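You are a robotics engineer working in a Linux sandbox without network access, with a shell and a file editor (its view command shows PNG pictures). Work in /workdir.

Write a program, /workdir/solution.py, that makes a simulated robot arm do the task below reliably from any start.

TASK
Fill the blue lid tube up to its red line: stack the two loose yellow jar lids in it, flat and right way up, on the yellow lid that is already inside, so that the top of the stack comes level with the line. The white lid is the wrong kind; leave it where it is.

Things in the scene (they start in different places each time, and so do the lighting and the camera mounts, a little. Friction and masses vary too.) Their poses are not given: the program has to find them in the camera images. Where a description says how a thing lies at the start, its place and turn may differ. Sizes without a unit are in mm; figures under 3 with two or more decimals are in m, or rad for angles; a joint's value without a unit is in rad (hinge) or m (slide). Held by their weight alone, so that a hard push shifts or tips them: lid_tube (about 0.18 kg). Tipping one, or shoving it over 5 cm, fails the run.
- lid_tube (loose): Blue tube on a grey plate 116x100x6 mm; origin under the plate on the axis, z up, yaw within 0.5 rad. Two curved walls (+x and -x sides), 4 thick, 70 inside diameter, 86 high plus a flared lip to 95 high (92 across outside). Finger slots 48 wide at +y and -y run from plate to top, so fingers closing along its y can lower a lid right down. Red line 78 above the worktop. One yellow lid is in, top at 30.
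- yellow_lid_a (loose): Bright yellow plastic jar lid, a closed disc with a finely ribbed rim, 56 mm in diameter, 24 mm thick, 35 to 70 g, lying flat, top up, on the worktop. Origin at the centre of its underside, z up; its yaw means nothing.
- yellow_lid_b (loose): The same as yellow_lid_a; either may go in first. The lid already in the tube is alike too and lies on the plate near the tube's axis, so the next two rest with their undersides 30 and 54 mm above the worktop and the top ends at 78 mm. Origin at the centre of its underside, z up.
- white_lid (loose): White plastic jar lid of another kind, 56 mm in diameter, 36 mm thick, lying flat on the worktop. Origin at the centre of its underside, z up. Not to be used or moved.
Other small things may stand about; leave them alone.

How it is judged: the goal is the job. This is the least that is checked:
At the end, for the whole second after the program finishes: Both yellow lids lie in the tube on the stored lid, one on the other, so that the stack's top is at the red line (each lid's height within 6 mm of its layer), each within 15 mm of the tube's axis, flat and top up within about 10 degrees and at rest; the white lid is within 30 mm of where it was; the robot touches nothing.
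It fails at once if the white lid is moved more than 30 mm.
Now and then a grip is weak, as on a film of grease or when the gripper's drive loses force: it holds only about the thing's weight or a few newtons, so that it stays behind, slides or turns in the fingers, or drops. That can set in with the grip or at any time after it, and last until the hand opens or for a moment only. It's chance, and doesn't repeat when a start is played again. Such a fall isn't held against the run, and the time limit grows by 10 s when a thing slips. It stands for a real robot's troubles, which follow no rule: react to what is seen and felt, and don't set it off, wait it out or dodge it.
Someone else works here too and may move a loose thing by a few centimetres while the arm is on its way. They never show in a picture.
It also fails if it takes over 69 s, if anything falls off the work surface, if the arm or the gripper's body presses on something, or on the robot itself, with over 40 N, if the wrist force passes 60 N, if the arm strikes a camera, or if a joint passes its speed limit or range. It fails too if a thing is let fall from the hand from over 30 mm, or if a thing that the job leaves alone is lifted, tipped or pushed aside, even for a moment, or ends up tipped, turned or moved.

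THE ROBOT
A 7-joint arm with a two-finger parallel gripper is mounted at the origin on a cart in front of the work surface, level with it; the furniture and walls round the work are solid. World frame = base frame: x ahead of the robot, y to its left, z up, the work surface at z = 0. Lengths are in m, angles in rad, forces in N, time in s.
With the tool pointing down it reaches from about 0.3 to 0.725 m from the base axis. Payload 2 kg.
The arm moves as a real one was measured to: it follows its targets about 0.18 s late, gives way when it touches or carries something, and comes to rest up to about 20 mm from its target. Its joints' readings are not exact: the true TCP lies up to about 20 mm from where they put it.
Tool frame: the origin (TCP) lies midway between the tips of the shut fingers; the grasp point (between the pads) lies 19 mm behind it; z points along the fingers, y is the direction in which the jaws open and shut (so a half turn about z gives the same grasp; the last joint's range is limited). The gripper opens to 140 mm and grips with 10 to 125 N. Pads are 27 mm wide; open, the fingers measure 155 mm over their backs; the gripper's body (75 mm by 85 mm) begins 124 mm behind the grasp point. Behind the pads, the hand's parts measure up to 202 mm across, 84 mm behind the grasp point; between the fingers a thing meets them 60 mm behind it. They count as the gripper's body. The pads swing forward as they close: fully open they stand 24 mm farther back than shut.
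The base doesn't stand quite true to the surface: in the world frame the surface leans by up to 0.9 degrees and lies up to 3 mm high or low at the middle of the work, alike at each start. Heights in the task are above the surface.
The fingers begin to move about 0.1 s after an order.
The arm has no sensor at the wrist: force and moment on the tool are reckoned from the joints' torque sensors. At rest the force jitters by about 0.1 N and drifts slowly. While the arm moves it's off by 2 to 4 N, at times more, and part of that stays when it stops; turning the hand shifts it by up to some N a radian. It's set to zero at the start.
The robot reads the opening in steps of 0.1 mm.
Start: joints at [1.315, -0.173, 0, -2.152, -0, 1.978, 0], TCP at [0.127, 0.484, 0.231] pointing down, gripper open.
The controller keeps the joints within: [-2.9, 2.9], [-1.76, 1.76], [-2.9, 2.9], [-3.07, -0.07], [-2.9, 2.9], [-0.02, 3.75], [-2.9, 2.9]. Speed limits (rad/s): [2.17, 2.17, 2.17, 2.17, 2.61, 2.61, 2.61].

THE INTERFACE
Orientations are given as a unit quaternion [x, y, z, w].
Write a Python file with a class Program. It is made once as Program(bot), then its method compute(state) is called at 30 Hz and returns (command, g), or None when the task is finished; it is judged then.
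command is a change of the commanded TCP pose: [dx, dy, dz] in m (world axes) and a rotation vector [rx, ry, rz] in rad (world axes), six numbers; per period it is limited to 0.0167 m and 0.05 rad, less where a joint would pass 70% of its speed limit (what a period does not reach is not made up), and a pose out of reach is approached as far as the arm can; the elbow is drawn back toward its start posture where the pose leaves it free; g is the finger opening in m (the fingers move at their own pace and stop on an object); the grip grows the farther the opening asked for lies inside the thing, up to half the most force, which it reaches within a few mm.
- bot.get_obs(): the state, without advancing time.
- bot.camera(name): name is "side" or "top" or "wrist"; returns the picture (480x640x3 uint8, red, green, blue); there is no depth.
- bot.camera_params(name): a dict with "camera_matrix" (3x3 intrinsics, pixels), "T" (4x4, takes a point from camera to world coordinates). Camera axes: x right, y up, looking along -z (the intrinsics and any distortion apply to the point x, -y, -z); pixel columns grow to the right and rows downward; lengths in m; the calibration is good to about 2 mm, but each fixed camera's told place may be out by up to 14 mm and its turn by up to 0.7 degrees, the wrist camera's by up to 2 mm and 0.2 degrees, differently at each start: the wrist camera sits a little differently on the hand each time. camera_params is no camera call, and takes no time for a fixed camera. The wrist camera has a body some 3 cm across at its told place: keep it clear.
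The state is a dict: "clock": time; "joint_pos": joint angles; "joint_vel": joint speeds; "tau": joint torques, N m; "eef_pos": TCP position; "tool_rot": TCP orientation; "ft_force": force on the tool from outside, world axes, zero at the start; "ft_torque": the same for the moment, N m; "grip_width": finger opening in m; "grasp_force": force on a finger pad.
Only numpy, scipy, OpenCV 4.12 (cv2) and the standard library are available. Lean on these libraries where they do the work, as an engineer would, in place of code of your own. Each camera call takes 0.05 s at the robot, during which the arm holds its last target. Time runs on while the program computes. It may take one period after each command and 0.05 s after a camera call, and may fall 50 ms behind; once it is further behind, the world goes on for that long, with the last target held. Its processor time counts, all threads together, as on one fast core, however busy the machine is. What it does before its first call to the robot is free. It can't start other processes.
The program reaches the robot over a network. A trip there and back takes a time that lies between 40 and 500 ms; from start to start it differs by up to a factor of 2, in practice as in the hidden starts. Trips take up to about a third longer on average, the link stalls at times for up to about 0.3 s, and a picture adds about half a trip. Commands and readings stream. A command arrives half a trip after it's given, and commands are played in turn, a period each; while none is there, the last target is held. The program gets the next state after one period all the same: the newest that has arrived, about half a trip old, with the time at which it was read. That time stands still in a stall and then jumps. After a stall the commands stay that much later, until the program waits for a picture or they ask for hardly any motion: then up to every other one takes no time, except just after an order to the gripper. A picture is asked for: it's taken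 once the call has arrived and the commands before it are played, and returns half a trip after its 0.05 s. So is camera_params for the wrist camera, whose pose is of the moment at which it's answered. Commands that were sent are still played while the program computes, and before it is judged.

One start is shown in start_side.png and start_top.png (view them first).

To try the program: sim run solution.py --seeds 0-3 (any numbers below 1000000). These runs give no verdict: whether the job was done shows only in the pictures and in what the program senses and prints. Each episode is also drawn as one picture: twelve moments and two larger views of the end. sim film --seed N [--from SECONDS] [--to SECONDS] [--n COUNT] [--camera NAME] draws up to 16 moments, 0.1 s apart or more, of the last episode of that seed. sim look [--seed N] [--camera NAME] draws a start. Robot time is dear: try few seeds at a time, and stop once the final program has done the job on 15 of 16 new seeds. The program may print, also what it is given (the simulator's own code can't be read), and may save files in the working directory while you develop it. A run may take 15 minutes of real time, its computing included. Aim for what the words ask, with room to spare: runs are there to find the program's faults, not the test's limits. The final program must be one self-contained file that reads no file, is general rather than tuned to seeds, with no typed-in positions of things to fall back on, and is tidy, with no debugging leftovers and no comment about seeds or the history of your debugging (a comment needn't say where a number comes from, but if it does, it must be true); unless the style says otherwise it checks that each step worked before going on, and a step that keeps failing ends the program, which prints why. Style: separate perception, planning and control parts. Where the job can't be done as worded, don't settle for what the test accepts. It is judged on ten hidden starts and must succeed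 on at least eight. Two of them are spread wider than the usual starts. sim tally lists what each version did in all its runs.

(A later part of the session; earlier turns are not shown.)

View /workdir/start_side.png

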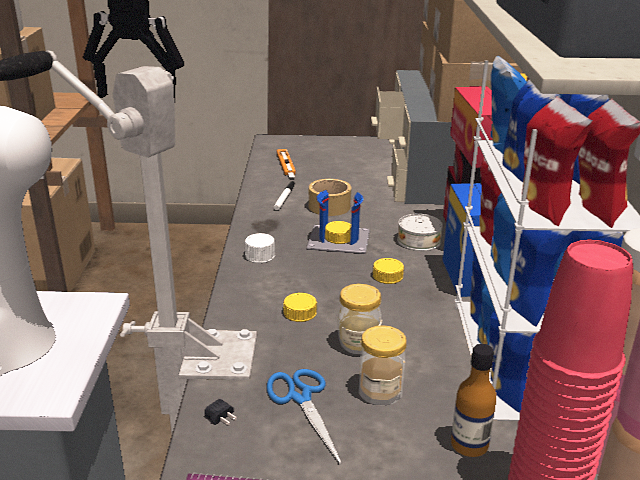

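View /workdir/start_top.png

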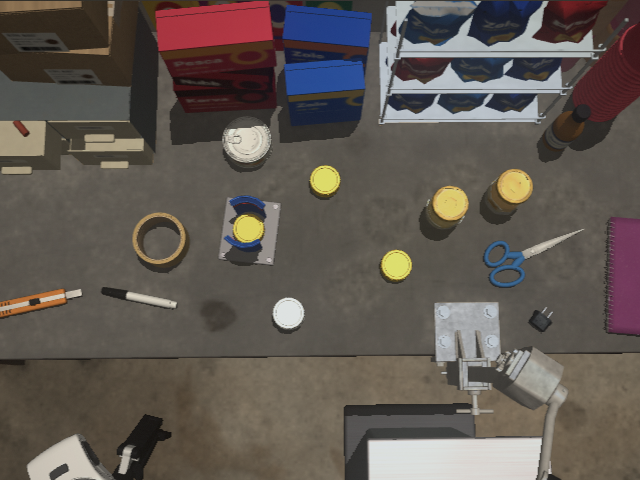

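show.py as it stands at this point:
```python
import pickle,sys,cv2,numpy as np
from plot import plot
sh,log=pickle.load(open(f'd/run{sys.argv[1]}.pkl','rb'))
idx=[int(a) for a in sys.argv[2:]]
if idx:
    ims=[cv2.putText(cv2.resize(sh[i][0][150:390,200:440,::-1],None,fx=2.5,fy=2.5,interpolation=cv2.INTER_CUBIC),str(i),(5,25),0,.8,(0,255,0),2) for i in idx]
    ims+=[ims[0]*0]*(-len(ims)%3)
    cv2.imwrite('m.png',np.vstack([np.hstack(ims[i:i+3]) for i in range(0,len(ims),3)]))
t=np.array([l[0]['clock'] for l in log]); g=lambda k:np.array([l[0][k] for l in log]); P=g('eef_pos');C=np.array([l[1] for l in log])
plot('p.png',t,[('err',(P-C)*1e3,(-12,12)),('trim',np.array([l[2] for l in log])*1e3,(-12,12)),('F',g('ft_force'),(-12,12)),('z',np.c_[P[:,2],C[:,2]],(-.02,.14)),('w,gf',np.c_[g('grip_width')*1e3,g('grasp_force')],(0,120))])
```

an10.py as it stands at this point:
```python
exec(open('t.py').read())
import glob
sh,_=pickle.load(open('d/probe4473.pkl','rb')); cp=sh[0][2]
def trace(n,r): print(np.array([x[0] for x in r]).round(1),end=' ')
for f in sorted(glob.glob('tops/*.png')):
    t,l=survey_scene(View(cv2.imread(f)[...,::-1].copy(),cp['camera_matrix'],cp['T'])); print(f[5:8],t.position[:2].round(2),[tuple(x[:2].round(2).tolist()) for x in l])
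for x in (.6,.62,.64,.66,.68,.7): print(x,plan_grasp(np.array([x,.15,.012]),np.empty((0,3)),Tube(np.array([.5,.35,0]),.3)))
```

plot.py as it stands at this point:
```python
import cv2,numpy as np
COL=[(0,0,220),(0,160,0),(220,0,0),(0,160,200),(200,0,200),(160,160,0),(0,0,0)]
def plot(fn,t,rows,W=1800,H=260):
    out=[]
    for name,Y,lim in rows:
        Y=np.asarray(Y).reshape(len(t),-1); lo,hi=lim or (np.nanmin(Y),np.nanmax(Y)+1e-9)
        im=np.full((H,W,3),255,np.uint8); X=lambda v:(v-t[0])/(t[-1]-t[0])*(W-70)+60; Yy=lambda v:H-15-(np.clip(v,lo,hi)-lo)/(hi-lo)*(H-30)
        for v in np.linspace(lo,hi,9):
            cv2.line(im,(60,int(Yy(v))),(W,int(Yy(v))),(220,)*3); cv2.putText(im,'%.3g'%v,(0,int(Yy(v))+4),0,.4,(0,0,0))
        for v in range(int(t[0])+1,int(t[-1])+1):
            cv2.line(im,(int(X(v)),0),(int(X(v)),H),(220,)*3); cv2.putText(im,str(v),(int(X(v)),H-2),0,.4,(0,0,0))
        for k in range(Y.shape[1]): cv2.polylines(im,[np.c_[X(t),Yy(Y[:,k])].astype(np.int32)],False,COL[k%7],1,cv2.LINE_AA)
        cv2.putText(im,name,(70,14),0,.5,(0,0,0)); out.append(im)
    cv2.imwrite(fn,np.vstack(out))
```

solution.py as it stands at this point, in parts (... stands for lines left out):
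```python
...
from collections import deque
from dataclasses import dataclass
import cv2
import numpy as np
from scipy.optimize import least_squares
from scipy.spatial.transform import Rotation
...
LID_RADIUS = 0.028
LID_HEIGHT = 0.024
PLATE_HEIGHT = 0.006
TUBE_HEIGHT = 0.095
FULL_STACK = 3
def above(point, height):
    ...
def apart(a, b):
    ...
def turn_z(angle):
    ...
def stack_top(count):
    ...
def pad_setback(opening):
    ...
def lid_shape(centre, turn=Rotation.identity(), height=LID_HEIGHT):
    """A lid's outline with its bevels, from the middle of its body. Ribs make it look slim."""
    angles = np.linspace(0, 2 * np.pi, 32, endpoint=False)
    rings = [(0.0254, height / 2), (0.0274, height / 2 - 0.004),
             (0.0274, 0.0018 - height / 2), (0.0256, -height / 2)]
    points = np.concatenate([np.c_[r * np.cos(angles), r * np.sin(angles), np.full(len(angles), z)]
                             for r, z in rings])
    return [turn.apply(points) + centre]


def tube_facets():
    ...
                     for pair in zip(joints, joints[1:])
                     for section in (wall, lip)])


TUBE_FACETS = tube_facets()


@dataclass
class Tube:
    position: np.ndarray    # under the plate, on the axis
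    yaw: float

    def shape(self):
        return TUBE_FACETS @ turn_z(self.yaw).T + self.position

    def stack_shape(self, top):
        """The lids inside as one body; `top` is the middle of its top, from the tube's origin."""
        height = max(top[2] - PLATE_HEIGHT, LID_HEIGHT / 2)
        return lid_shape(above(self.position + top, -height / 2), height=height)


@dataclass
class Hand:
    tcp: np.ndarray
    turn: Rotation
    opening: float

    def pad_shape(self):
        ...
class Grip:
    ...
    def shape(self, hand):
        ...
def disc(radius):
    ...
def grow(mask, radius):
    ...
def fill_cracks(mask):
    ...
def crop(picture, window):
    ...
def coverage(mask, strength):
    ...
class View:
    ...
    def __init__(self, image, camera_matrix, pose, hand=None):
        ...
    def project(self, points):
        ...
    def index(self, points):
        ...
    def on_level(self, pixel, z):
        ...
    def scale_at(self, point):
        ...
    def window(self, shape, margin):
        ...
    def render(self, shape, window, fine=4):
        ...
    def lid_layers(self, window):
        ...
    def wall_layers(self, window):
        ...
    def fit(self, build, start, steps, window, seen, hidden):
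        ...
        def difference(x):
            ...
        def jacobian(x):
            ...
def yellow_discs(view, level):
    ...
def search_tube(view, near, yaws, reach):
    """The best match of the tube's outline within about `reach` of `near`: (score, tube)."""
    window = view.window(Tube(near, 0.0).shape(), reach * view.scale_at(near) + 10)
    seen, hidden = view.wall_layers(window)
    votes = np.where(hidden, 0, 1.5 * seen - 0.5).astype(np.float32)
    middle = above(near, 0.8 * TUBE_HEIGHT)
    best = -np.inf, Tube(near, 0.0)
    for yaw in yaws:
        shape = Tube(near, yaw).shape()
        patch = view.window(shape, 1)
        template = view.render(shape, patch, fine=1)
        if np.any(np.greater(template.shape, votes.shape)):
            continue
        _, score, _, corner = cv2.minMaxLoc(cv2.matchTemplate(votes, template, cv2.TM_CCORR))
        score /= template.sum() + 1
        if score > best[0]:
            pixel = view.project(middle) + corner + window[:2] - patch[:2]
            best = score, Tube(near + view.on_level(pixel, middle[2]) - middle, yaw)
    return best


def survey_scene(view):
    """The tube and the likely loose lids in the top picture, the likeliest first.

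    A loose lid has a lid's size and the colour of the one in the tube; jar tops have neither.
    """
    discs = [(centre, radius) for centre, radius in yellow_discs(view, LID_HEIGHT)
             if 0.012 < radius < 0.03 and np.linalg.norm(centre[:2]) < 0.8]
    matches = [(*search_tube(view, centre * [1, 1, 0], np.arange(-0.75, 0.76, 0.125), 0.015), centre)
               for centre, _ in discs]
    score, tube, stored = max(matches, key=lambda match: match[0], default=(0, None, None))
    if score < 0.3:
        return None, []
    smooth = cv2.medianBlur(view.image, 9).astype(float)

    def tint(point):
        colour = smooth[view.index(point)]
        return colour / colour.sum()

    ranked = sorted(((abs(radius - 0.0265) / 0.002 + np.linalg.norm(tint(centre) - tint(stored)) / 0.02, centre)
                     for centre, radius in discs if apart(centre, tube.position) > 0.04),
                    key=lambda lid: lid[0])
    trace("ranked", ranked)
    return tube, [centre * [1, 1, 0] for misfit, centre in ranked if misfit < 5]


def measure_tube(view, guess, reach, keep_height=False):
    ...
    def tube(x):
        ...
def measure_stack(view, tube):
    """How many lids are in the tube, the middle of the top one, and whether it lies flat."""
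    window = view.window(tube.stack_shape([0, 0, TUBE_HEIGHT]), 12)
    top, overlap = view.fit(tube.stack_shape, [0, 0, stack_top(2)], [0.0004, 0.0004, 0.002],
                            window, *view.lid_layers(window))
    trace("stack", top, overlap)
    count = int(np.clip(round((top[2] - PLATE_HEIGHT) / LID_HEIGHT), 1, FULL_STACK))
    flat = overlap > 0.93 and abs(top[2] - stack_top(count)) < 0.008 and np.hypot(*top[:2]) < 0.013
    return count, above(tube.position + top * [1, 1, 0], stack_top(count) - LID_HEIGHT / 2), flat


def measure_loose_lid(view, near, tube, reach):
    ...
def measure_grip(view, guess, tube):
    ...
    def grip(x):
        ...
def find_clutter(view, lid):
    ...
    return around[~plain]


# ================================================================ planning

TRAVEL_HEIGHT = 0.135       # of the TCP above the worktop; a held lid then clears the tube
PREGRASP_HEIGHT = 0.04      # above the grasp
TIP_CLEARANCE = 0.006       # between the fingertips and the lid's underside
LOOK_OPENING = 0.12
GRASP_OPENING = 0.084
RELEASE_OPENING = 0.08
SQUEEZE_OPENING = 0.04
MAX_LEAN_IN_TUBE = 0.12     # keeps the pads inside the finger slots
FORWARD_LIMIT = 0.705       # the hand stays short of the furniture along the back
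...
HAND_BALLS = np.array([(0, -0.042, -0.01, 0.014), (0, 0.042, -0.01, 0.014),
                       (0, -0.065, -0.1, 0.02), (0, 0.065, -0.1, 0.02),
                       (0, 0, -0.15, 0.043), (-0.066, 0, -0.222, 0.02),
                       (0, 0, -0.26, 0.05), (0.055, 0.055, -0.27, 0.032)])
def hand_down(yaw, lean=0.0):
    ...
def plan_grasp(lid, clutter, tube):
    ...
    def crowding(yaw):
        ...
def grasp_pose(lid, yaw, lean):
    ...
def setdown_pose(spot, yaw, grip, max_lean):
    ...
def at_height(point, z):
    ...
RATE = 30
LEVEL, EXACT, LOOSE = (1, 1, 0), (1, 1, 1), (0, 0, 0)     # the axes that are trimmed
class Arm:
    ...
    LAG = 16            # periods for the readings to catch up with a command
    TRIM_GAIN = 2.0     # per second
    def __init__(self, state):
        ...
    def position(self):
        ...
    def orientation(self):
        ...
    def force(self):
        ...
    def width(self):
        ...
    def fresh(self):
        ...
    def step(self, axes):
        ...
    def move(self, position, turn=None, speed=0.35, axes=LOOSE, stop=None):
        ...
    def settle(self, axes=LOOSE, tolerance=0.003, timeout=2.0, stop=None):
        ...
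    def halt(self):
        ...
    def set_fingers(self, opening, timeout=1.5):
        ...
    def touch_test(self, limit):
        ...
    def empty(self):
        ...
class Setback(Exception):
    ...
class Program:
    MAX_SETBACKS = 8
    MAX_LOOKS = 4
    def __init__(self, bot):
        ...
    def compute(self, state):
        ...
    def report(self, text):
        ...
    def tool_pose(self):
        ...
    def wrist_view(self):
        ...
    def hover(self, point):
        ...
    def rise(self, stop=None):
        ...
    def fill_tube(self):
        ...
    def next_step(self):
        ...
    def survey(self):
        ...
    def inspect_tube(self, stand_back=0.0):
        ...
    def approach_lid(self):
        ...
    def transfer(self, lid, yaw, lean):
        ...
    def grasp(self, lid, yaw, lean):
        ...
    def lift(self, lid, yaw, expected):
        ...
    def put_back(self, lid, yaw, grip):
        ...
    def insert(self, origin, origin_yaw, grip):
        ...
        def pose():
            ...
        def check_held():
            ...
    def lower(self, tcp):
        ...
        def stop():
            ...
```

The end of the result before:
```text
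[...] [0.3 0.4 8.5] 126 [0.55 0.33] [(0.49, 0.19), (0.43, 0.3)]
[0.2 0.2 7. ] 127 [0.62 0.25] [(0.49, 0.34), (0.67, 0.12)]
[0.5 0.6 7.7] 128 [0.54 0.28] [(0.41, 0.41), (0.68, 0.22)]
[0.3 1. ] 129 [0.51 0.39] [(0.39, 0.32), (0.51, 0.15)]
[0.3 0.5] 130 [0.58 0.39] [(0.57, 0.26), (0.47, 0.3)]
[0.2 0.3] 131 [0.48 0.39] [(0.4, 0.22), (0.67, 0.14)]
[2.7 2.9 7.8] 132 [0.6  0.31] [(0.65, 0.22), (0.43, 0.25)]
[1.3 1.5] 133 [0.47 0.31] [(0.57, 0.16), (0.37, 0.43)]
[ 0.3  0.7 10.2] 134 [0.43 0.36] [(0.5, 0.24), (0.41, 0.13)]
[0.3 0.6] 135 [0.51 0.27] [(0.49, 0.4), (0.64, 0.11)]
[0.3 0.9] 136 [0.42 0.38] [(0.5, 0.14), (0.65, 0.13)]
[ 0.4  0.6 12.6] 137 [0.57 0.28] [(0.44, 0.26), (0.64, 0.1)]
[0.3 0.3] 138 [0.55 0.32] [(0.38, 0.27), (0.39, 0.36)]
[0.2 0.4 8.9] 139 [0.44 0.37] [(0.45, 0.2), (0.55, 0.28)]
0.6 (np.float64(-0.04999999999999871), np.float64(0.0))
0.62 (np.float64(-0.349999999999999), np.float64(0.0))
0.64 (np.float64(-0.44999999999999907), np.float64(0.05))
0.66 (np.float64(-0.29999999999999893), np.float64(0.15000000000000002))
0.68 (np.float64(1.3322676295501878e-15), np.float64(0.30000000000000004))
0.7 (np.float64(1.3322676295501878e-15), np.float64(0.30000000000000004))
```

```bash
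cd /workdir; sed -i 's/misfit < 5\]/misfit < 9]/; /trace("ranked"/d' work.py; cat work.py dev.py > t.py; sim run t.py --seeds 3,105,125,128
```

```text
seed 3: ran (42.47 s, 0.23 s of it while the program computed)
  peaks (forces smoothed over 0.04 s; joint_speed as a share of its limit): {'wrist_N': 8.1, 'joint_speed': 0.33}; upsets: ['yellow_lid_a was moved 25 mm at 1.6 s']
  printed:
       shot 0 t=2.9 [0.4556 0.3402 0.1325] 0.1201 0
           tube [0.4929 0.3534 0.069  0.0061] 0.9624 6399.8496
           stack [-0.001  -0.0004  0.0323] 0.989
      2.9 s  1 in the tube
       shot 1 t=4.8 [0.5323 0.1906 0.1364] 0.1201 0
           lid [0.5166 0.2064 0.0194] 0.982
           plan 0.05 0.0
       shot 2 t=6.6 [0.5142 0.2052 0.0475] 0.084 0
           lid [0.5143 0.2099 0.0199] 0.9848
           at grasp [ 0.0011  0.0025 -0.0006] [ 0.574  -1.9634 -1.1453]
           closed 0.052 64.3254 [0.0021 0.0028 0.0006]
       shot 3 t=10.2 [0.5171 0.2144 0.1358] 0.052 64
           grip [-0.0019 -0.0002 -0.0053 -0.0411] 0.9918
       shot 4 t=12.8 [0.4974 0.3536 0.1185] 0.052 64
           tube [0.4919 0.3532 0.0716] 0.9556 1701.1724
           grip [-0.0015 -0.     -0.0046 -0.0527] 0.9934
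           placed [-0.0001 -0.0004 -0.0001] [-2.8379 -2.1769  1.8387]
       shot 5 t=16.9 [0.497  0.3572 0.1386] 0.1201 0
           tube [0.4924 0.3527 0.069  0.007 ] 0.9744 4533.0332
           stack [ 0.0001 -0.0012  0.0577] 0.9798
     16.9 s  2 in the tube
       shot 6 t=18.7 [0.6528 0.1658 0.1393] 0.1201 0
           lid [0.663  0.1618 0.0239] 0.9838
           plan -0.15 0.2
       shot 7 t=21.2 [0.6666 0.1621 0.0506] 0.084 0
           lid [0.6608 0.1632 0.0218] 0.9855
           at grasp [0.0013 0.0006 0.0015] [ 1.1253 -0.8513 -1.2682]
           closed 0.0516 65.1458 [0.004  0.0014 0.0022]
       shot 8 t=25.3 [0.6658 0.1664 0.1378] 0.0516 65
           grip [-0.003  -0.0001 -0.0028 -0.0871] 0.9549
       shot 9 t=27.6 [0.4959 0.3514 0.1244] 0.0516 65
           tube [0.4923 0.3545 0.0805] 0.9131 1876.6384
           grip [-0.0023 -0.0001 -0.0017 -0.1177] 0.9936
           placed [0.0015 0.0004 0.0008] [-0.2444 -1.4606  1.9203]
       shot 10 t=31.9 [0.4952 0.3531 0.1379] 0.1201 0
           tube [0.4929 0.3532 0.0694 0.0064] 0.9542 3567.3423
           stack [ 0.0009 -0.0006  0.0862] 0.9771
     31.9 s  3 in the tube, the top one crooked
           at grasp [-0.0004  0.0009 -0.0005] [-0.6026 -1.3099 -2.8696]
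           closed 0.0524 63.4403 [0.0008 0.0019 0.0011]
       shot 11 t=35.6 [0.4994 0.3552 0.1387] 0.0524 64
           grip [ 0.0029 -0.0004 -0.0058 -0.0555] 0.9908
       shot 12 t=37.6 [0.4869 0.3507 0.12  ] 0.0524 64
           tube [0.4937 0.3538 0.0708] 0.9238 2148.9458
           grip [ 0.0031 -0.     -0.0053  0.0065] 0.9983
           placed [ 0.0014  0.0025 -0.0027] [-0.8149 -2.3504  4.1182]
       shot 13 t=41.0 [0.4992 0.3564 0.1394] 0.1201 0
           tube [0.4938 0.3534 0.0711 0.0069] 0.9715 3779.3933
           stack [-0.0004  0.0009  0.0846] 0.9741
     41.0 s  3 in the tube
     41.0 s  done: the stack is at the red line
    saved 6
seed 105: ran (33.54 s, 0.17 s of it while the program computed)
  peaks (forces smoothed over 0.04 s; joint_speed as a share of its limit): {'wrist_N': 10.28, 'joint_speed': 0.51}; upsets: ['yellow_lid_a was moved 29 mm at 4.0 s']
  printed:
       shot 0 t=2.9 [0.4406 0.357  0.1326] 0.1201 0
           tube [ 0.4627  0.3433 -0.0017  0.0051] 0.9585 5783.3389
           stack [ 0.0004 -0.0008  0.0322] 0.9889
      2.9 s  1 in the tube
       shot 1 t=4.7 [0.4111 0.2212 0.1392] 0.1201 0
           lid [0.4161 0.2182 0.019 ] 0.9833
           plan 0.7 0.0
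       shot 2 t=7.2 [0.4156 0.2177 0.0485] 0.084 0
           lid [0.4126 0.2196 0.0187] 0.9834
           at grasp [-0.0018  0.0006 -0.0001] [0.6626 0.0982 0.0446]
           closed 0.0522 64.2597 [-0.0001  0.0006  0.0013]
       shot 3 t=10.6 [0.4149 0.2232 0.1352] 0.0522 64
           grip [ 0.0006 -0.002  -0.0053  0.0057] 0.9904
       shot 4 t=13.8 [0.4664 0.3437 0.1178] 0.0522 64
           tube [ 0.4617  0.3429 -0.0046] 0.9524 1702.6826
           grip [ 0.0014 -0.002  -0.0037  0.1065] 0.9921
           placed [0.0001 0.0001 0.0004] [ 0.7163 -2.3363  4.064 ]
       shot 5 t=17.8 [0.4659 0.3445 0.1374] 0.1201 0
           tube [ 0.4624  0.3428 -0.0031  0.0059] 0.9674 4516.0605
           stack [ 0.0011 -0.001   0.0564] 0.9869
     17.8 s  2 in the tube
       shot 6 t=19.8 [0.4514 0.0849 0.1392] 0.1201 0
           lid [0.4774 0.0942 0.019 ] 0.9827
           plan 0.0 0.0
       shot 7 t=21.8 [0.4776 0.0944 0.0475] 0.084 0
           lid [0.4762 0.097  0.0176] 0.9827
           at grasp [-0.0001  0.0014 -0.0003] [-0.2705 -1.5416  0.9492]
           closed 0.0522 64.0052 [0.0014 0.0016 0.0014]
       shot 8 t=25.8 [0.4799 0.0989 0.1358] 0.0522 64
           grip [-0.0008 -0.0021 -0.0057 -0.0025] 0.9911
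       shot 9 t=28.5 [0.4653 0.3415 0.1185] 0.0522 64
           tube [ 0.4621  0.343  -0.0037] 0.9523 1734.8958
           grip [-0.0005 -0.0021 -0.005   0.0191] 0.995
           placed [ 0.0004 -0.0001 -0.0004] [-0.9738 -2.8507 12.8656]
       shot 10 t=32.1 [0.468  0.3446 0.1386] 0.1201 0
           tube [ 0.4624  0.3425 -0.0034  0.0065] 0.9689 3799.063
           stack [ 0.0015 -0.0009  0.0795] 0.9863
     32.1 s  3 in the tube
     32.1 s  done: the stack is at the red line
    saved 7
seed 125: ran (35.6 s, 0.29 s of it while the program computed)
  peaks (forces smoothed over 0.04 s; joint_speed as a share of its limit): {'wrist_N': 8.8, 'joint_speed': 0.46}; upsets: ['yellow_lid_a was moved 32 mm at 1.6 s']
  printed:
       shot 0 t=3.3 [0.4919 0.3224 0.1324] 0.1201 0
           tube [ 0.5394  0.3259 -0.3333  0.0053] 0.9652 6574.0225
       shot 1 t=4.7 [0.5407 0.3262 0.1362] 0.1201 0
           tube [ 0.5391  0.3255 -0.3322  0.0055] 0.9393 5108.1392
           stack [0.0001 0.0017 0.0315] 0.9823
      4.7 s  1 in the tube
       shot 2 t=6.4 [0.3815 0.2537 0.1397] 0.1201 0
           lid [0.4135 0.2731 0.0209] 0.9828
           plan 1.15 0.0
       shot 3 t=10.0 [0.4157 0.2751 0.0487] 0.084 0
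           lid [0.4108 0.2733 0.0187] 0.9833
           at grasp [-0.0024 -0.0014  0.0003] [ 0.3857  0.573  -0.2468]
           closed 0.052 64.4435 [0.0016 0.0013 0.0031]
       shot 4 t=13.9 [0.4137 0.276  0.1354] 0.052 65
           grip [ 0.0006 -0.0008 -0.0049  0.0381] 0.9901
       shot 5 t=17.4 [0.538  0.3256 0.1185] 0.052 65
           tube [ 0.5389  0.3263 -0.3332] 0.9088 1733.4481
           grip [ 0.0032 -0.001  -0.001   0.1743] 0.9989
           placed [0.0001 0.0003 0.0013] [-1.8043 -0.9898  5.8411]
       shot 6 t=21.3 [0.5436 0.3278 0.1381] 0.1201 0
           tube [ 0.5389  0.3254 -0.3343  0.0055] 0.9701 4389.4751
           stack [0.0008 0.0005 0.0594] 0.9775
     21.3 s  2 in the tube
       shot 7 t=23.2 [0.6559 0.0714 0.1395] 0.1201 0
           lid [0.6567 0.0679 0.0208] 0.9842
           plan -0.3 0.15
       shot 8 t=24.9 [0.657  0.0672 0.0495] 0.084 0
           lid [0.6552 0.0697 0.02  ] 0.9862
           at grasp [ 0.0002  0.0004 -0.0022] [-1.9958 -3.2799  0.3742]
           closed 0.052 64.3075 [ 0.0012  0.0005 -0.0008]
       shot 9 t=28.1 [0.6599 0.0723 0.1358] 0.052 64
           grip [-0.0018 -0.0012 -0.007  -0.0444] 0.9837
       shot 10 t=30.4 [0.539  0.3213 0.1172] 0.052 64
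           tube [ 0.5392  0.3268 -0.3289] 0.9132 2090.395
           grip [-0.0016 -0.0011 -0.0063 -0.0795] 0.9955
           placed [ 0.0022  0.0014 -0.0006] [-0.4749 -1.2322  2.5948]
       shot 11 t=34.2 [0.5425 0.3232 0.1366] 0.1201 0
           tube [ 0.5393  0.3256 -0.3334  0.0057] 0.9572 3515.8176
           stack [0.0019 0.0004 0.0857] 0.9703
     34.2 s  3 in the tube
     34.2 s  done: the stack is at the red line
    saved 4
seed 128: ran (40.92 s, 0.33 s of it while the program computed)
  peaks (forces smoothed over 0.04 s; joint_speed as a share of its limit): {'wrist_N': 8.18, 'joint_speed': 0.33}
  printed:
       shot 0 t=3.0 [0.4821 0.2548 0.1329] 0.1201 0
           tube [ 0.5181  0.2541 -0.1099  0.0051] 0.969 6378.939
           stack [-0.0013  0.0005  0.0324] 0.9893
      3.0 s  1 in the tube
       shot 1 t=4.6 [0.3885 0.3891 0.1362] 0.1201 0
           lid [0.3977 0.3971 0.0216] 0.9826
           plan -0.1 0.0
       shot 2 t=6.2 [0.399  0.3969 0.0491] 0.084 0
           lid [0.3953 0.3986 0.0209] 0.9847
           at grasp [-0.0012  0.0004 -0.0012] [ 1.2117 -0.65    1.1973]
           closed 0.0523 63.7025 [-0.0001  0.0016  0.0007]
       shot 3 t=9.5 [0.3974 0.4026 0.1346] 0.0523 64
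           grip [ 0.     -0.0014 -0.0067 -0.013 ] 0.9923
       shot 4 t=12.3 [0.5194 0.254  0.1167] 0.0523 64
           tube [ 0.5175  0.2542 -0.1112] 0.9478 1695.3923
           grip [ 0.0003 -0.0014 -0.0063 -0.0006] 0.9963
           placed [-0.002  -0.0004 -0.    ] [-0.4828 -2.3656  9.0481]
       shot 5 t=16.8 [0.5198 0.2568 0.1377] 0.1201 0
           tube [ 0.5179  0.2538 -0.1118  0.0054] 0.9638 4650.2568
           stack [-0.0018 -0.0011  0.0583] 0.9788
     16.8 s  2 in the tube
       shot 6 t=18.6 [0.6543 0.1858 0.1371] 0.1201 0
           lid [0.6636 0.1845 0.0226] 0.9843
           plan -0.15 0.2
       shot 7 t=20.2 [0.6687 0.1849 0.0513] 0.084 0
           lid [0.6621 0.1868 0.021 ] 0.9851
           at grasp [-0.0022 -0.0001 -0.0019] [ 2.0896 -1.2478  0.1297]
           closed 0.0517 65.4589 [0.0016 0.0013 0.0019]
       shot 8 t=24.3 [0.667  0.1894 0.1358] 0.0517 66
           grip [-0.0012 -0.0011 -0.0012 -0.1553] 0.9596
       shot 9 t=26.1 [0.5179 0.2521 0.1243] 0.0517 66
           tube [ 0.5181  0.2552 -0.1033] 0.9339 1983.0325
           grip [ 0.001  -0.0013  0.0016 -0.1679] 0.9941
           placed [ 0.002   0.0002 -0.001 ] [ 1.4126 -1.3768  1.5345]
       shot 10 t=29.9 [0.5208 0.2531 0.1365] 0.1201 0
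           tube [ 0.5181  0.254  -0.1103  0.0057] 0.9543 3622.2742
           stack [-0.0002 -0.0007  0.0875] 0.9697
     29.9 s  3 in the tube, the top one crooked
           at grasp [-0.0001 -0.0003 -0.    ] [ 0.6497  0.1909 -1.6689]
           closed 0.0523 63.2552 [0.001  0.0008 0.0016]
       shot 11 t=33.6 [0.5231 0.2556 0.1376] 0.0523 63
           grip [ 0.0046 -0.0016 -0.0037 -0.0836] 0.9908
       shot 12 t=35.9 [0.5115 0.2502 0.1209] 0.0517 68
           tube [ 0.519   0.2544 -0.1097] 0.9247 2210.9316
           grip [ 0.0045 -0.001   0.0011 -0.0865] 0.9974
           placed [ 0.003   0.0021 -0.0007] [ 1.0843 -0.6735  3.3888]
       shot 13 t=39.5 [0.5208 0.2552 0.1383] 0.1201 0
           tube [ 0.5191  0.254  -0.1123  0.0053] 0.9543 3764.7542
           stack [-0.001   0.0006  0.0854] 0.9762
     39.5 s  3 in the tube
     39.5 s  done: the stack is at the red line
    saved 5
seed 3 drawn, picture: /workdir/pics/film_9_3.png
seed 105 drawn, picture: /workdir/pics/film_9_105.png
seed 125 drawn, picture: /workdir/pics/film_9_125.png
seed 128 drawn, picture: /workdir/pics/film_9_128.png
4 run
```

```bash
cd /workdir; python3 - <<'E'
s=open('work.py').read()
s=s.replace('''(0.0254, height / 2), (0.0274, height / 2 - 0.004),
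             (0.0274, 0.0018 - height / 2), (0.0256, -height / 2)''','''(0.0255, height / 2), (0.0275, height / 2 - 0.004),
             (0.0275, 0.0018 - height / 2), (0.0257, -height / 2)''')
s=s.replace("TIP_CLEARANCE = 0.006 ","TIP_CLEARANCE = 0.005 ")
a=s.index("    def stack_shape"); b=s.index("@dataclass\nclass Hand")
s=s[:a]+'''    def stack_shape(self, top, shift=(0.0, 0.0)):
        """The lids inside. `top` is the middle of the top face, from the tube's origin;
        the lids below it count as one body that lies `shift` off the axis."""
        lower = top[2] - LID_HEIGHT - PLATE_HEIGHT
        shape = lid_shape(above(self.position + top, -LID_HEIGHT / 2))
        if lower > LID_HEIGHT / 2:
            shape += lid_shape(self.position + [*shift, PLATE_HEIGHT + lower / 2], height=lower)
        return shape


'''+s[b:]
s=s.replace('''    top, overlap = view.fit(tube.stack_shape, [0, 0, stack_top(2)], [0.0004, 0.0004, 0.002],
                            window, *view.lid_layers(window))
    trace("stack", top, overlap)
''','''    layers = view.lid_layers(window)
    fits = [view.fit(lambda x: tube.stack_shape(x[:3], x[3:]), [0, 0, stack_top(count), 0, 0],
                     [0.0004, 0.0004, 0.002, 0.0005, 0.0005], window, *layers) for count in (1, 2, 3)]
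    best, overlap = max(fits, key=lambda fit: fit[1])
    top = best[:3]
    trace("stack", fits)
''')
open('work.py','w').write(s)
E
cat work.py dev.py > t.py
cat > an11.py <<'E'
exec(open('t.py').read())
import time
def V(s):
    im,cp,st=s; return View(im,cp['camera_matrix'],cp['T'],Hand(st['eef_pos'],Rotation.from_quat(st['tool_rot']),st['grip_width']))
def trace(n,*a):
    if n=='stack':
        for x,o in a[0]: print('   ',x*1e3,round(o,3),end='')
        print()
for r,idx,yaw in ((3,(1,9,17),-.42),(4,(1,6,11),-.33),(5,(5,10,13),-.1),(6,(5,10,13),.07),(7,(0,5,10),0)):
    sh,_=pickle.load(open(f'd/run{r}.pkl','rb'))
    for i in idx:
        v=V(sh[i]); t=measure_tube(v,Tube(v.hand.tcp*[1,1,0],yaw),.09); t0=time.time();print(r,i,measure_stack(v,t)[::2],round(time.time()-t0,3))
E
python3 an11.py; python3 show.py 5 8 9 10 11 12 13
```

View /workdir/m.png

View /workdir/pics/film_9_128.png

```text
    [ 2.2083  0.3313 30.3749  0.      0.    ] 0.985    [ 2.2687  0.3127 30.1076  1.9681  0.3932] 0.986    [ 4.6152 -0.9149 43.3813  2.233   0.3739] 0.944
3 1 (1, np.True_) 0.051
    [ 0.2831 -1.6807 55.2725  2.1773  0.3607] 0.989    [ 0.2348 -1.645  55.2366  2.1579  0.3473] 0.989    [ 0.2522 -1.6679 55.088   2.1886  0.3573] 0.989
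3 9 (2, np.True_) 0.159
Traceback (most recent call last):
  File "/workdir/an11.py", line 12, in <module>
    v=V(sh[i]); t=measure_tube(v,Tube(v.hand.tcp*[1,1,0],yaw),.09); t0=time.time();print(r,i,measure_stack(v,t)[::2],round(time.time()-t0,3))
                                                                                             ~~~~~~~~~~~~~^^^^^
  File "<string>", line 311, in measure_stack
AttributeError: 'NoneType' object has no attribute 'stack_shape'
```

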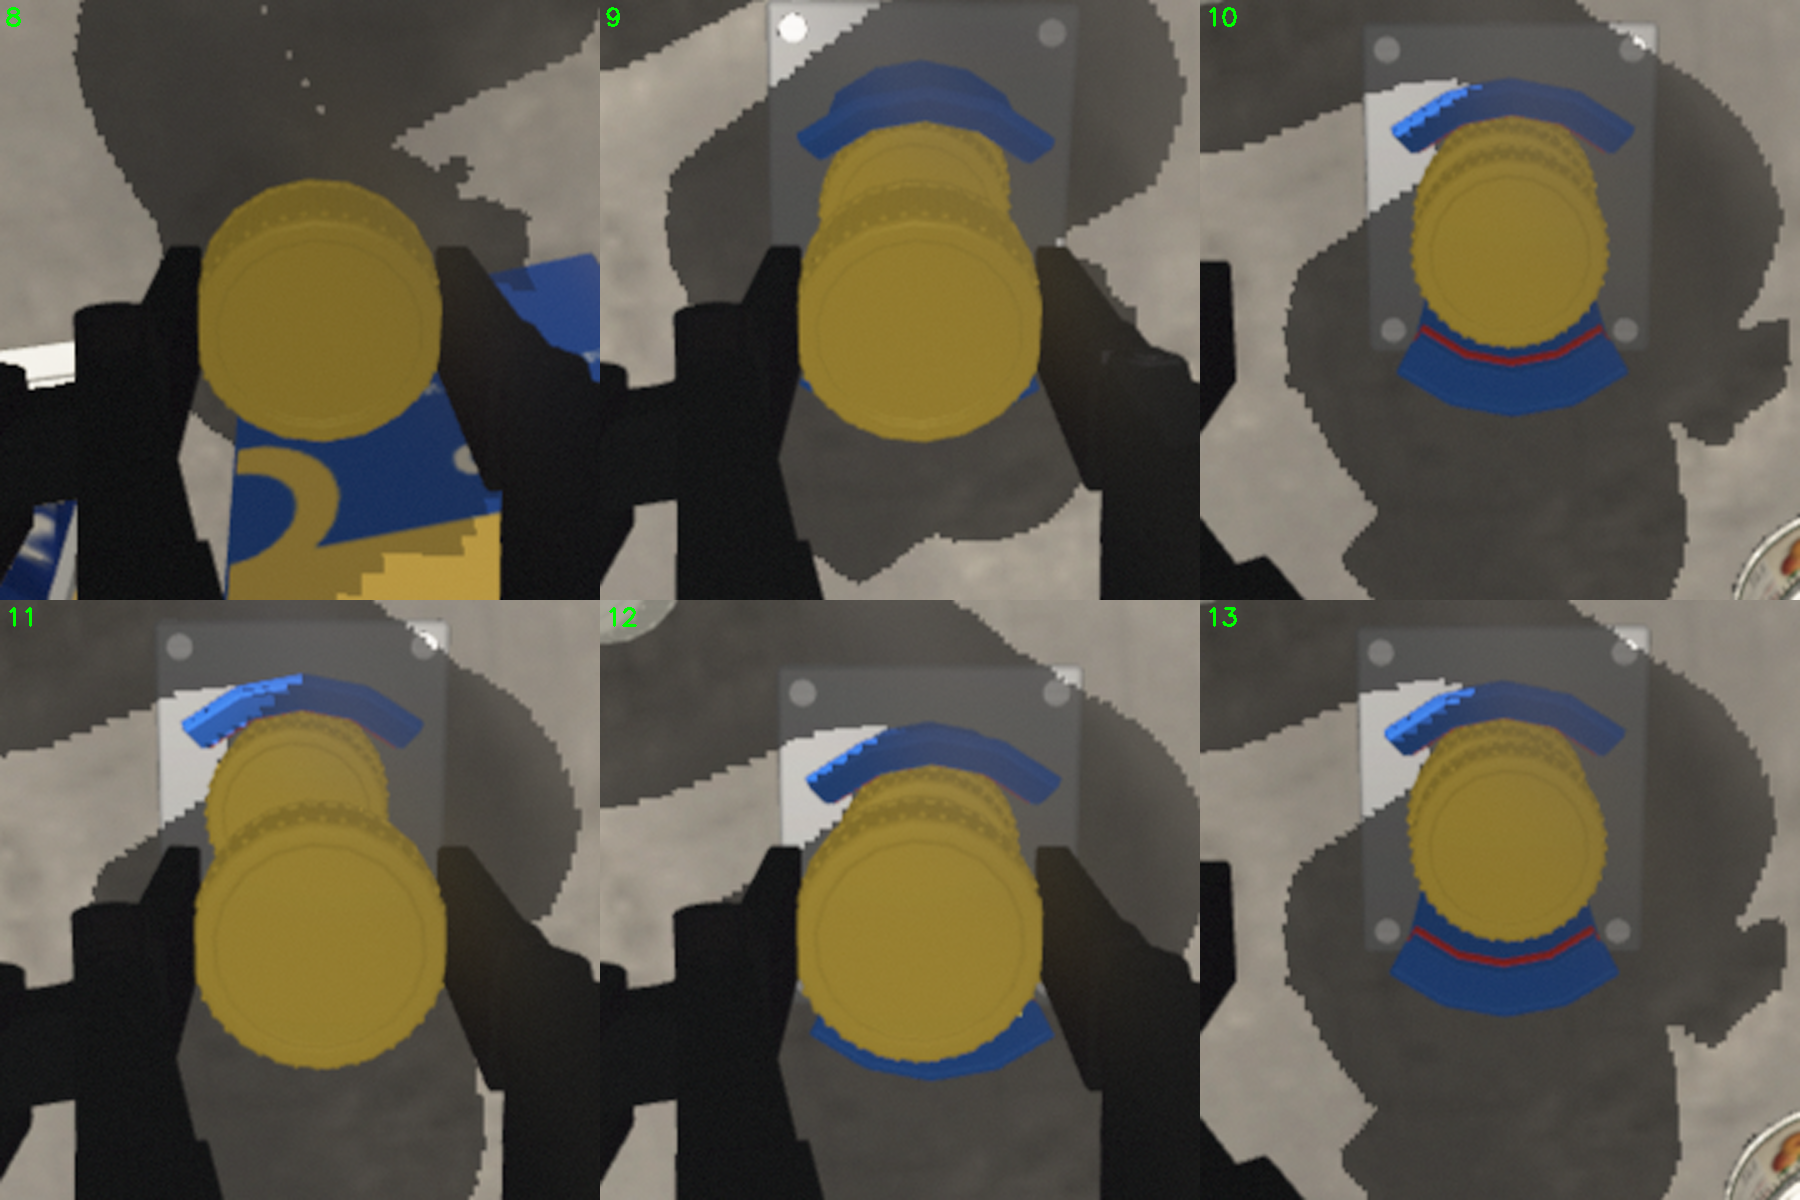

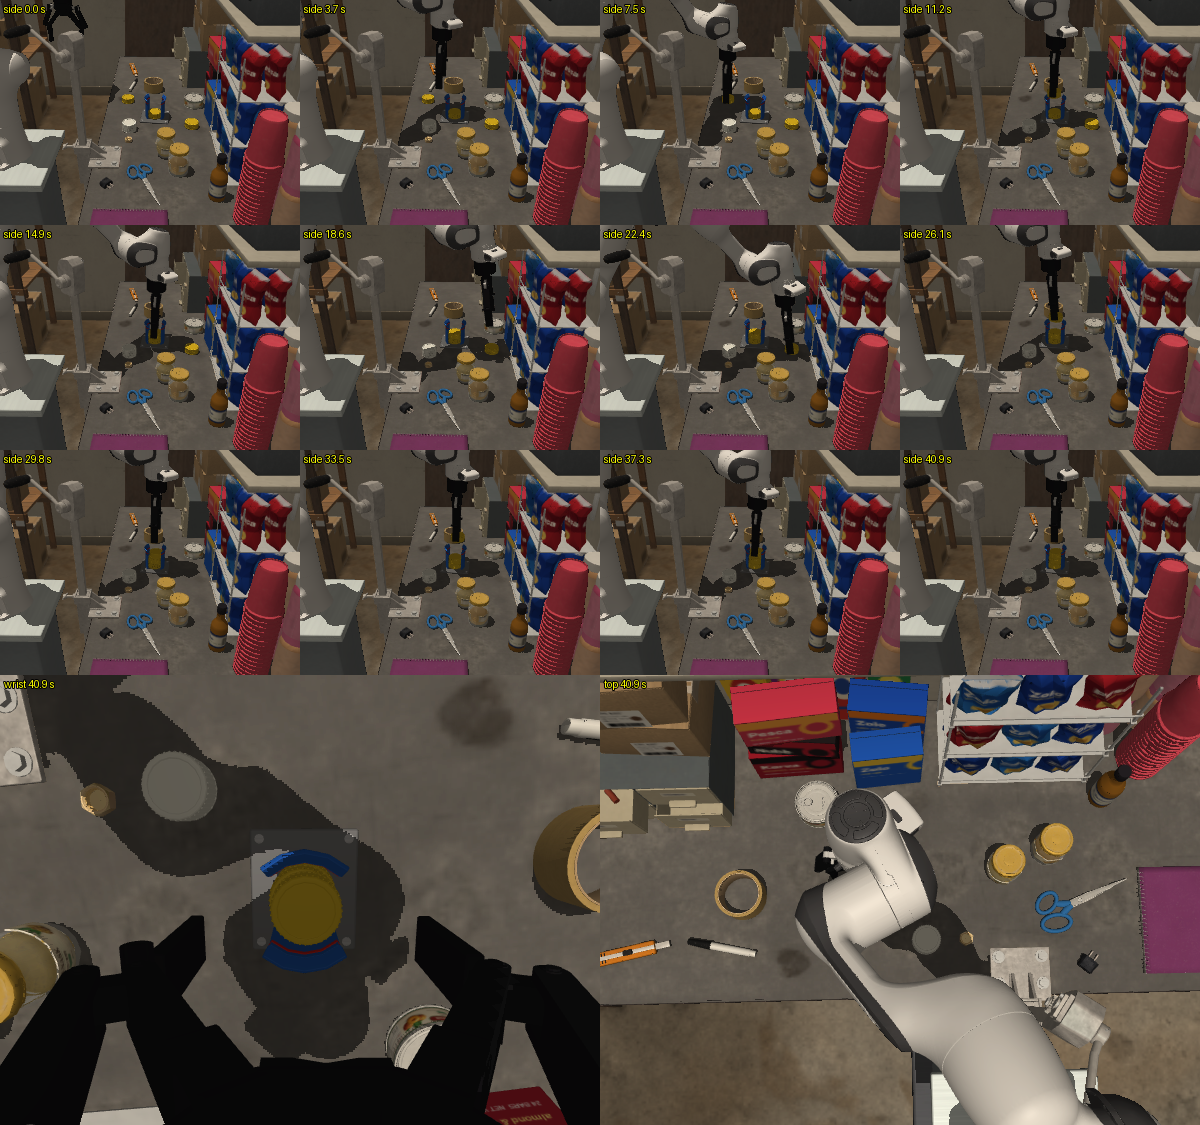

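```bash
cd /workdir; python3 - <<'E'
s=open('work.py').read()
s=s.replace('''        patch = view.window(shape, 1)
        template = view.render(shape, patch, fine=1)
        if np.any(np.greater(template.shape, votes.shape)):
            continue
        _, score, _, corner = cv2.minMaxLoc(cv2.matchTemplate(votes, template, cv2.TM_CCORR))
        score /= template.sum() + 1
''','''        patch = view.window(shape, border + 1)
        walls = view.render(shape, patch, fine=1) > 0
        if not walls.any() or np.any(np.greater(walls.shape, votes.shape)):
            continue
        surround = grow(walls, border) & ~walls
        template = (walls / walls.sum() - surround / (surround.sum() + 1)).astype(np.float32)
        _, score, _, corner = cv2.minMaxLoc(cv2.matchTemplate(votes, template, cv2.TM_CCORR))
''').replace('''    middle = above(near, 0.8 * TUBE_HEIGHT)
''','''    middle = above(near, 0.8 * TUBE_HEIGHT)
    border = int(0.008 * view.scale_at(middle))
''').replace("if score < 0.3:","trace('survey',sorted([round(m[0],2) for m in matches])[-2:])\n    if score < 0.5:")
s=s.replace('''    """The best match of the tube's outline within about `reach` of `near`: (score, tube)."""''','''    """The best match of blue walls with no blue round them, within about `reach`: (score, tube)."""''')
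open('work.py','w').write(s)
E
cat work.py dev.py > t.py; python3 an11.py; sed -i 's/^def trace.*/def trace(n,r): print(r,end=" ")/' an10.py; python3 an10.py | cut -c1-32 | head -40 | paste - - - -
python3 - <<'E'
import pickle,numpy as np
from plot import plot
rows=[]
for r in (4,5,6,7):
    sh,log=pickle.load(open(f'd/run{r}.pkl','rb'))
    t=np.array([l[0]['clock'] for l in log]); T=np.arange(0,41,.033); g=lambda k:np.interp(T,t,[l[0][k] for l in log])
    rows.append((f'run{r}',np.c_[g('grip_width')*1e3,g('grasp_force')-12,np.interp(T,t,[l[0]['eef_pos'][2]*30+49 for l in log])],(48,58)))
plot('p.png',T,rows)
E
```

View /workdir/p.png

```text
    [ 2.2083  0.3313 30.3749  0.      0.    ] 0.985    [ 2.2687  0.3127 30.1076  1.9681  0.3932] 0.986    [ 4.6152 -0.9149 43.3813  2.233   0.3739] 0.944
3 1 (1, np.True_) 0.05
    [ 0.2831 -1.6807 55.2725  2.1773  0.3607] 0.989    [ 0.2348 -1.645  55.2366  2.1579  0.3473] 0.989    [ 0.2522 -1.6679 55.088   2.1886  0.3573] 0.989
3 9 (2, np.True_) 0.089
    [-0.4552 -0.363  79.2604  2.1651  0.1469] 0.985    [-0.2871 -0.4569 78.9789  2.1089  0.1166] 0.985    [-0.0544 -0.5266 78.6704  1.7269  0.0632] 0.985
3 17 (3, np.True_) 0.078
    [ 0.168   1.625  30.7589  0.      0.    ] 0.982    [ 0.1346  1.6325 30.8654  0.2977  1.6753] 0.982    [ 5.417  -0.5923 42.0839 -0.1063  2.0188] 0.91
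4 1 (1, np.True_) 0.054
    [ 2.9941 -0.5698 54.1021  0.5605  1.4036] 0.989    [ 2.9343 -0.5447 54.1189  0.5068  1.4161] 0.989    [ 2.9845 -0.5608 54.1582  0.4984  1.4189] 0.988
4 6 (2, np.True_) 0.094
    [-2.3772  1.9994 79.7721 16.4845 -4.2396] 0.956    [ 5.1839 -0.545  77.9003  0.6107  1.0509] 0.987    [ 5.2516 -0.5623 77.8202  0.5155  1.0588] 0.987
4 11 (3, np.True_) 0.09
    [ 0.3011 -1.8464 53.6777 -0.1251  0.4795] 0.99    [ 0.3085 -1.8396 53.7012 -0.2287  0.4296] 0.99    [ 0.2547 -1.8365 53.9461 -0.2305  0.4214] 0.99
5 5 (2, np.True_) 0.105
    [ 3.0163 -1.0146 79.7174 -1.8247 -0.5834] 0.986    [ 3.6407 -1.0426 79.16   -1.862  -0.6   ] 0.986    [ 3.5662 -1.0238 79.2066 -1.9549 -0.5973] 0.986
5 10 (3, np.True_) 0.103
    [ 1.3043  0.9554 80.3928 -1.9576 -0.3688] 0.987    [ 1.4996  0.9747 80.2235 -2.1052 -0.3357] 0.987    [ 1.3938  0.967  80.3599 -1.9964 -0.3685] 0.987
5 13 (3, np.True_) 0.089
    [ 1.7347 -1.4718 54.1912  0.2512 -0.2594] 0.99    [ 1.7648 -1.4694 54.1232  0.2555 -0.2798] 0.99    [ 1.8379 -1.4662 54.0968  0.2009 -0.2978] 0.99
6 5 (2, np.True_) 0.136
    [ 4.0425 -0.3648 79.6468 -0.0108 -0.5305] 0.989    [ 4.0766 -0.346  79.5575 -0.002  -0.5293] 0.989    [ 4.1526 -0.3319 79.4479  0.0114 -0.5295] 0.989
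6 10 (3, np.True_) 0.085
    [ 1.4313  1.6553 80.4368  0.3117 -0.421 ] 0.99    [ 1.6445  1.7158 80.1069  0.3384 -0.4446] 0.989    [ 1.5952  1.7068 80.272   0.3221 -0.4312] 0.99
6 13 (3, np.True_) 0.083
    [ 0.7041 -0.9067 30.7872  0.      0.    ] 0.989    [ 0.6359 -0.8925 31.0913  0.1101 -1.173 ] 0.989    [12.9809 -0.1875 43.3119  0.116  -1.2103] 0.934
7 0 (1, np.True_) 0.059
    [ 2.3986 -1.0341 53.5549  1.098  -0.8159] 0.989    [ 2.4507 -1.0221 53.3425  1.0959 -0.8062] 0.989    [ 2.4531 -1.0087 53.4288  1.1016 -0.7937] 0.989
7 5 (2, np.True_) 0.089
    [ 2.8193 -0.8226 76.8523  1.4063 -0.8493] 0.988    [ 2.806  -0.8303 76.8673  1.3995 -0.8609] 0.988    [ 2.8274 -0.8323 76.8245  1.4044 -0.8556] 0.988
7 10 (3, np.True_) 0.091
[0.19, 1.02] 100 [0.47 0.42] [(0	[0.17, 1.02] 101 [0.56 0.29] [(0	[0.49, 1.05] 102 [0.42 0.29] [(0	[0.19, 1.06] 103 [0.43 0.27] [(0
[0.19, 1.11] 104 [0.54 0.34] [(0	[0.19, 1.02] 105 [0.47 0.34] [(0	[0.2, 1.11] 106 [0.63 0.27] [(0.	[0.19, 1.04] 107 [0.51 0.32] [(0
[0.19, 1.04] 108 [0.52 0.34] [(0	[0.19, 1.1] 109 [0.51 0.39] [(0.	[0.19, 1.13] 110 [0.5  0.41] [(0	[0.19, 1.07] 111 [0.53 0.26] [(0
[0.21, 1.1] 112 [0.46 0.39] [(0.	[0.2, 0.99] 113 [0.56 0.39] [(0.	[0.19, 1.06] 114 [0.55 0.28] [(0	[0.19, 1.05] 115 [0.45 0.34] [(0
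[0.19, 1.08] 116 [0.5  0.37] [(0	[0.19, 1.02] 117 [0.54 0.38] [(0	[0.18, 1.01] 118 [0.44 0.36] [(0	[0.19, 1.13] 119 [0.55 0.33] [(0
[0.19, 1.02] 120 [0.47 0.41] [(0	[0.24, 1.08] 121 [0.55 0.28] [(0	[0.19, 1.1] 122 [0.56 0.39] [(0.	[0.19, 1.12] 123 [0.56 0.37] [(0
[0.17, 1.11] 124 [0.42 0.37] [(0	[0.17, 1.0] 125 [0.56 0.33] [(0.	[0.19, 0.95] 126 [0.55 0.33] [(0	[0.19, 1.08] 127 [0.62 0.25] [(0
[0.3, 0.96] 128 [0.54 0.28] [(0.	[0.19, 0.98] 129 [0.51 0.39] [(0	[0.19, 0.86] 130 [0.58 0.39] [(0	[0.18, 1.01] 131 [0.48 0.39] [(0
[0.18, 1.0] 132 [0.6  0.31] [(0.	[0.17, 1.06] 133 [0.47 0.31] [(0	[0.19, 1.11] 134 [0.43 0.36] [(0	[0.19, 1.01] 135 [0.51 0.27] [(0
[0.19, 1.08] 136 [0.42 0.38] [(0	[0.19, 0.72] 137 [0.57 0.28] [(0	[0.18, 1.04] 138 [0.55 0.32] [(0	[0.19, 1.07] 139 [0.44 0.37] [(0
```

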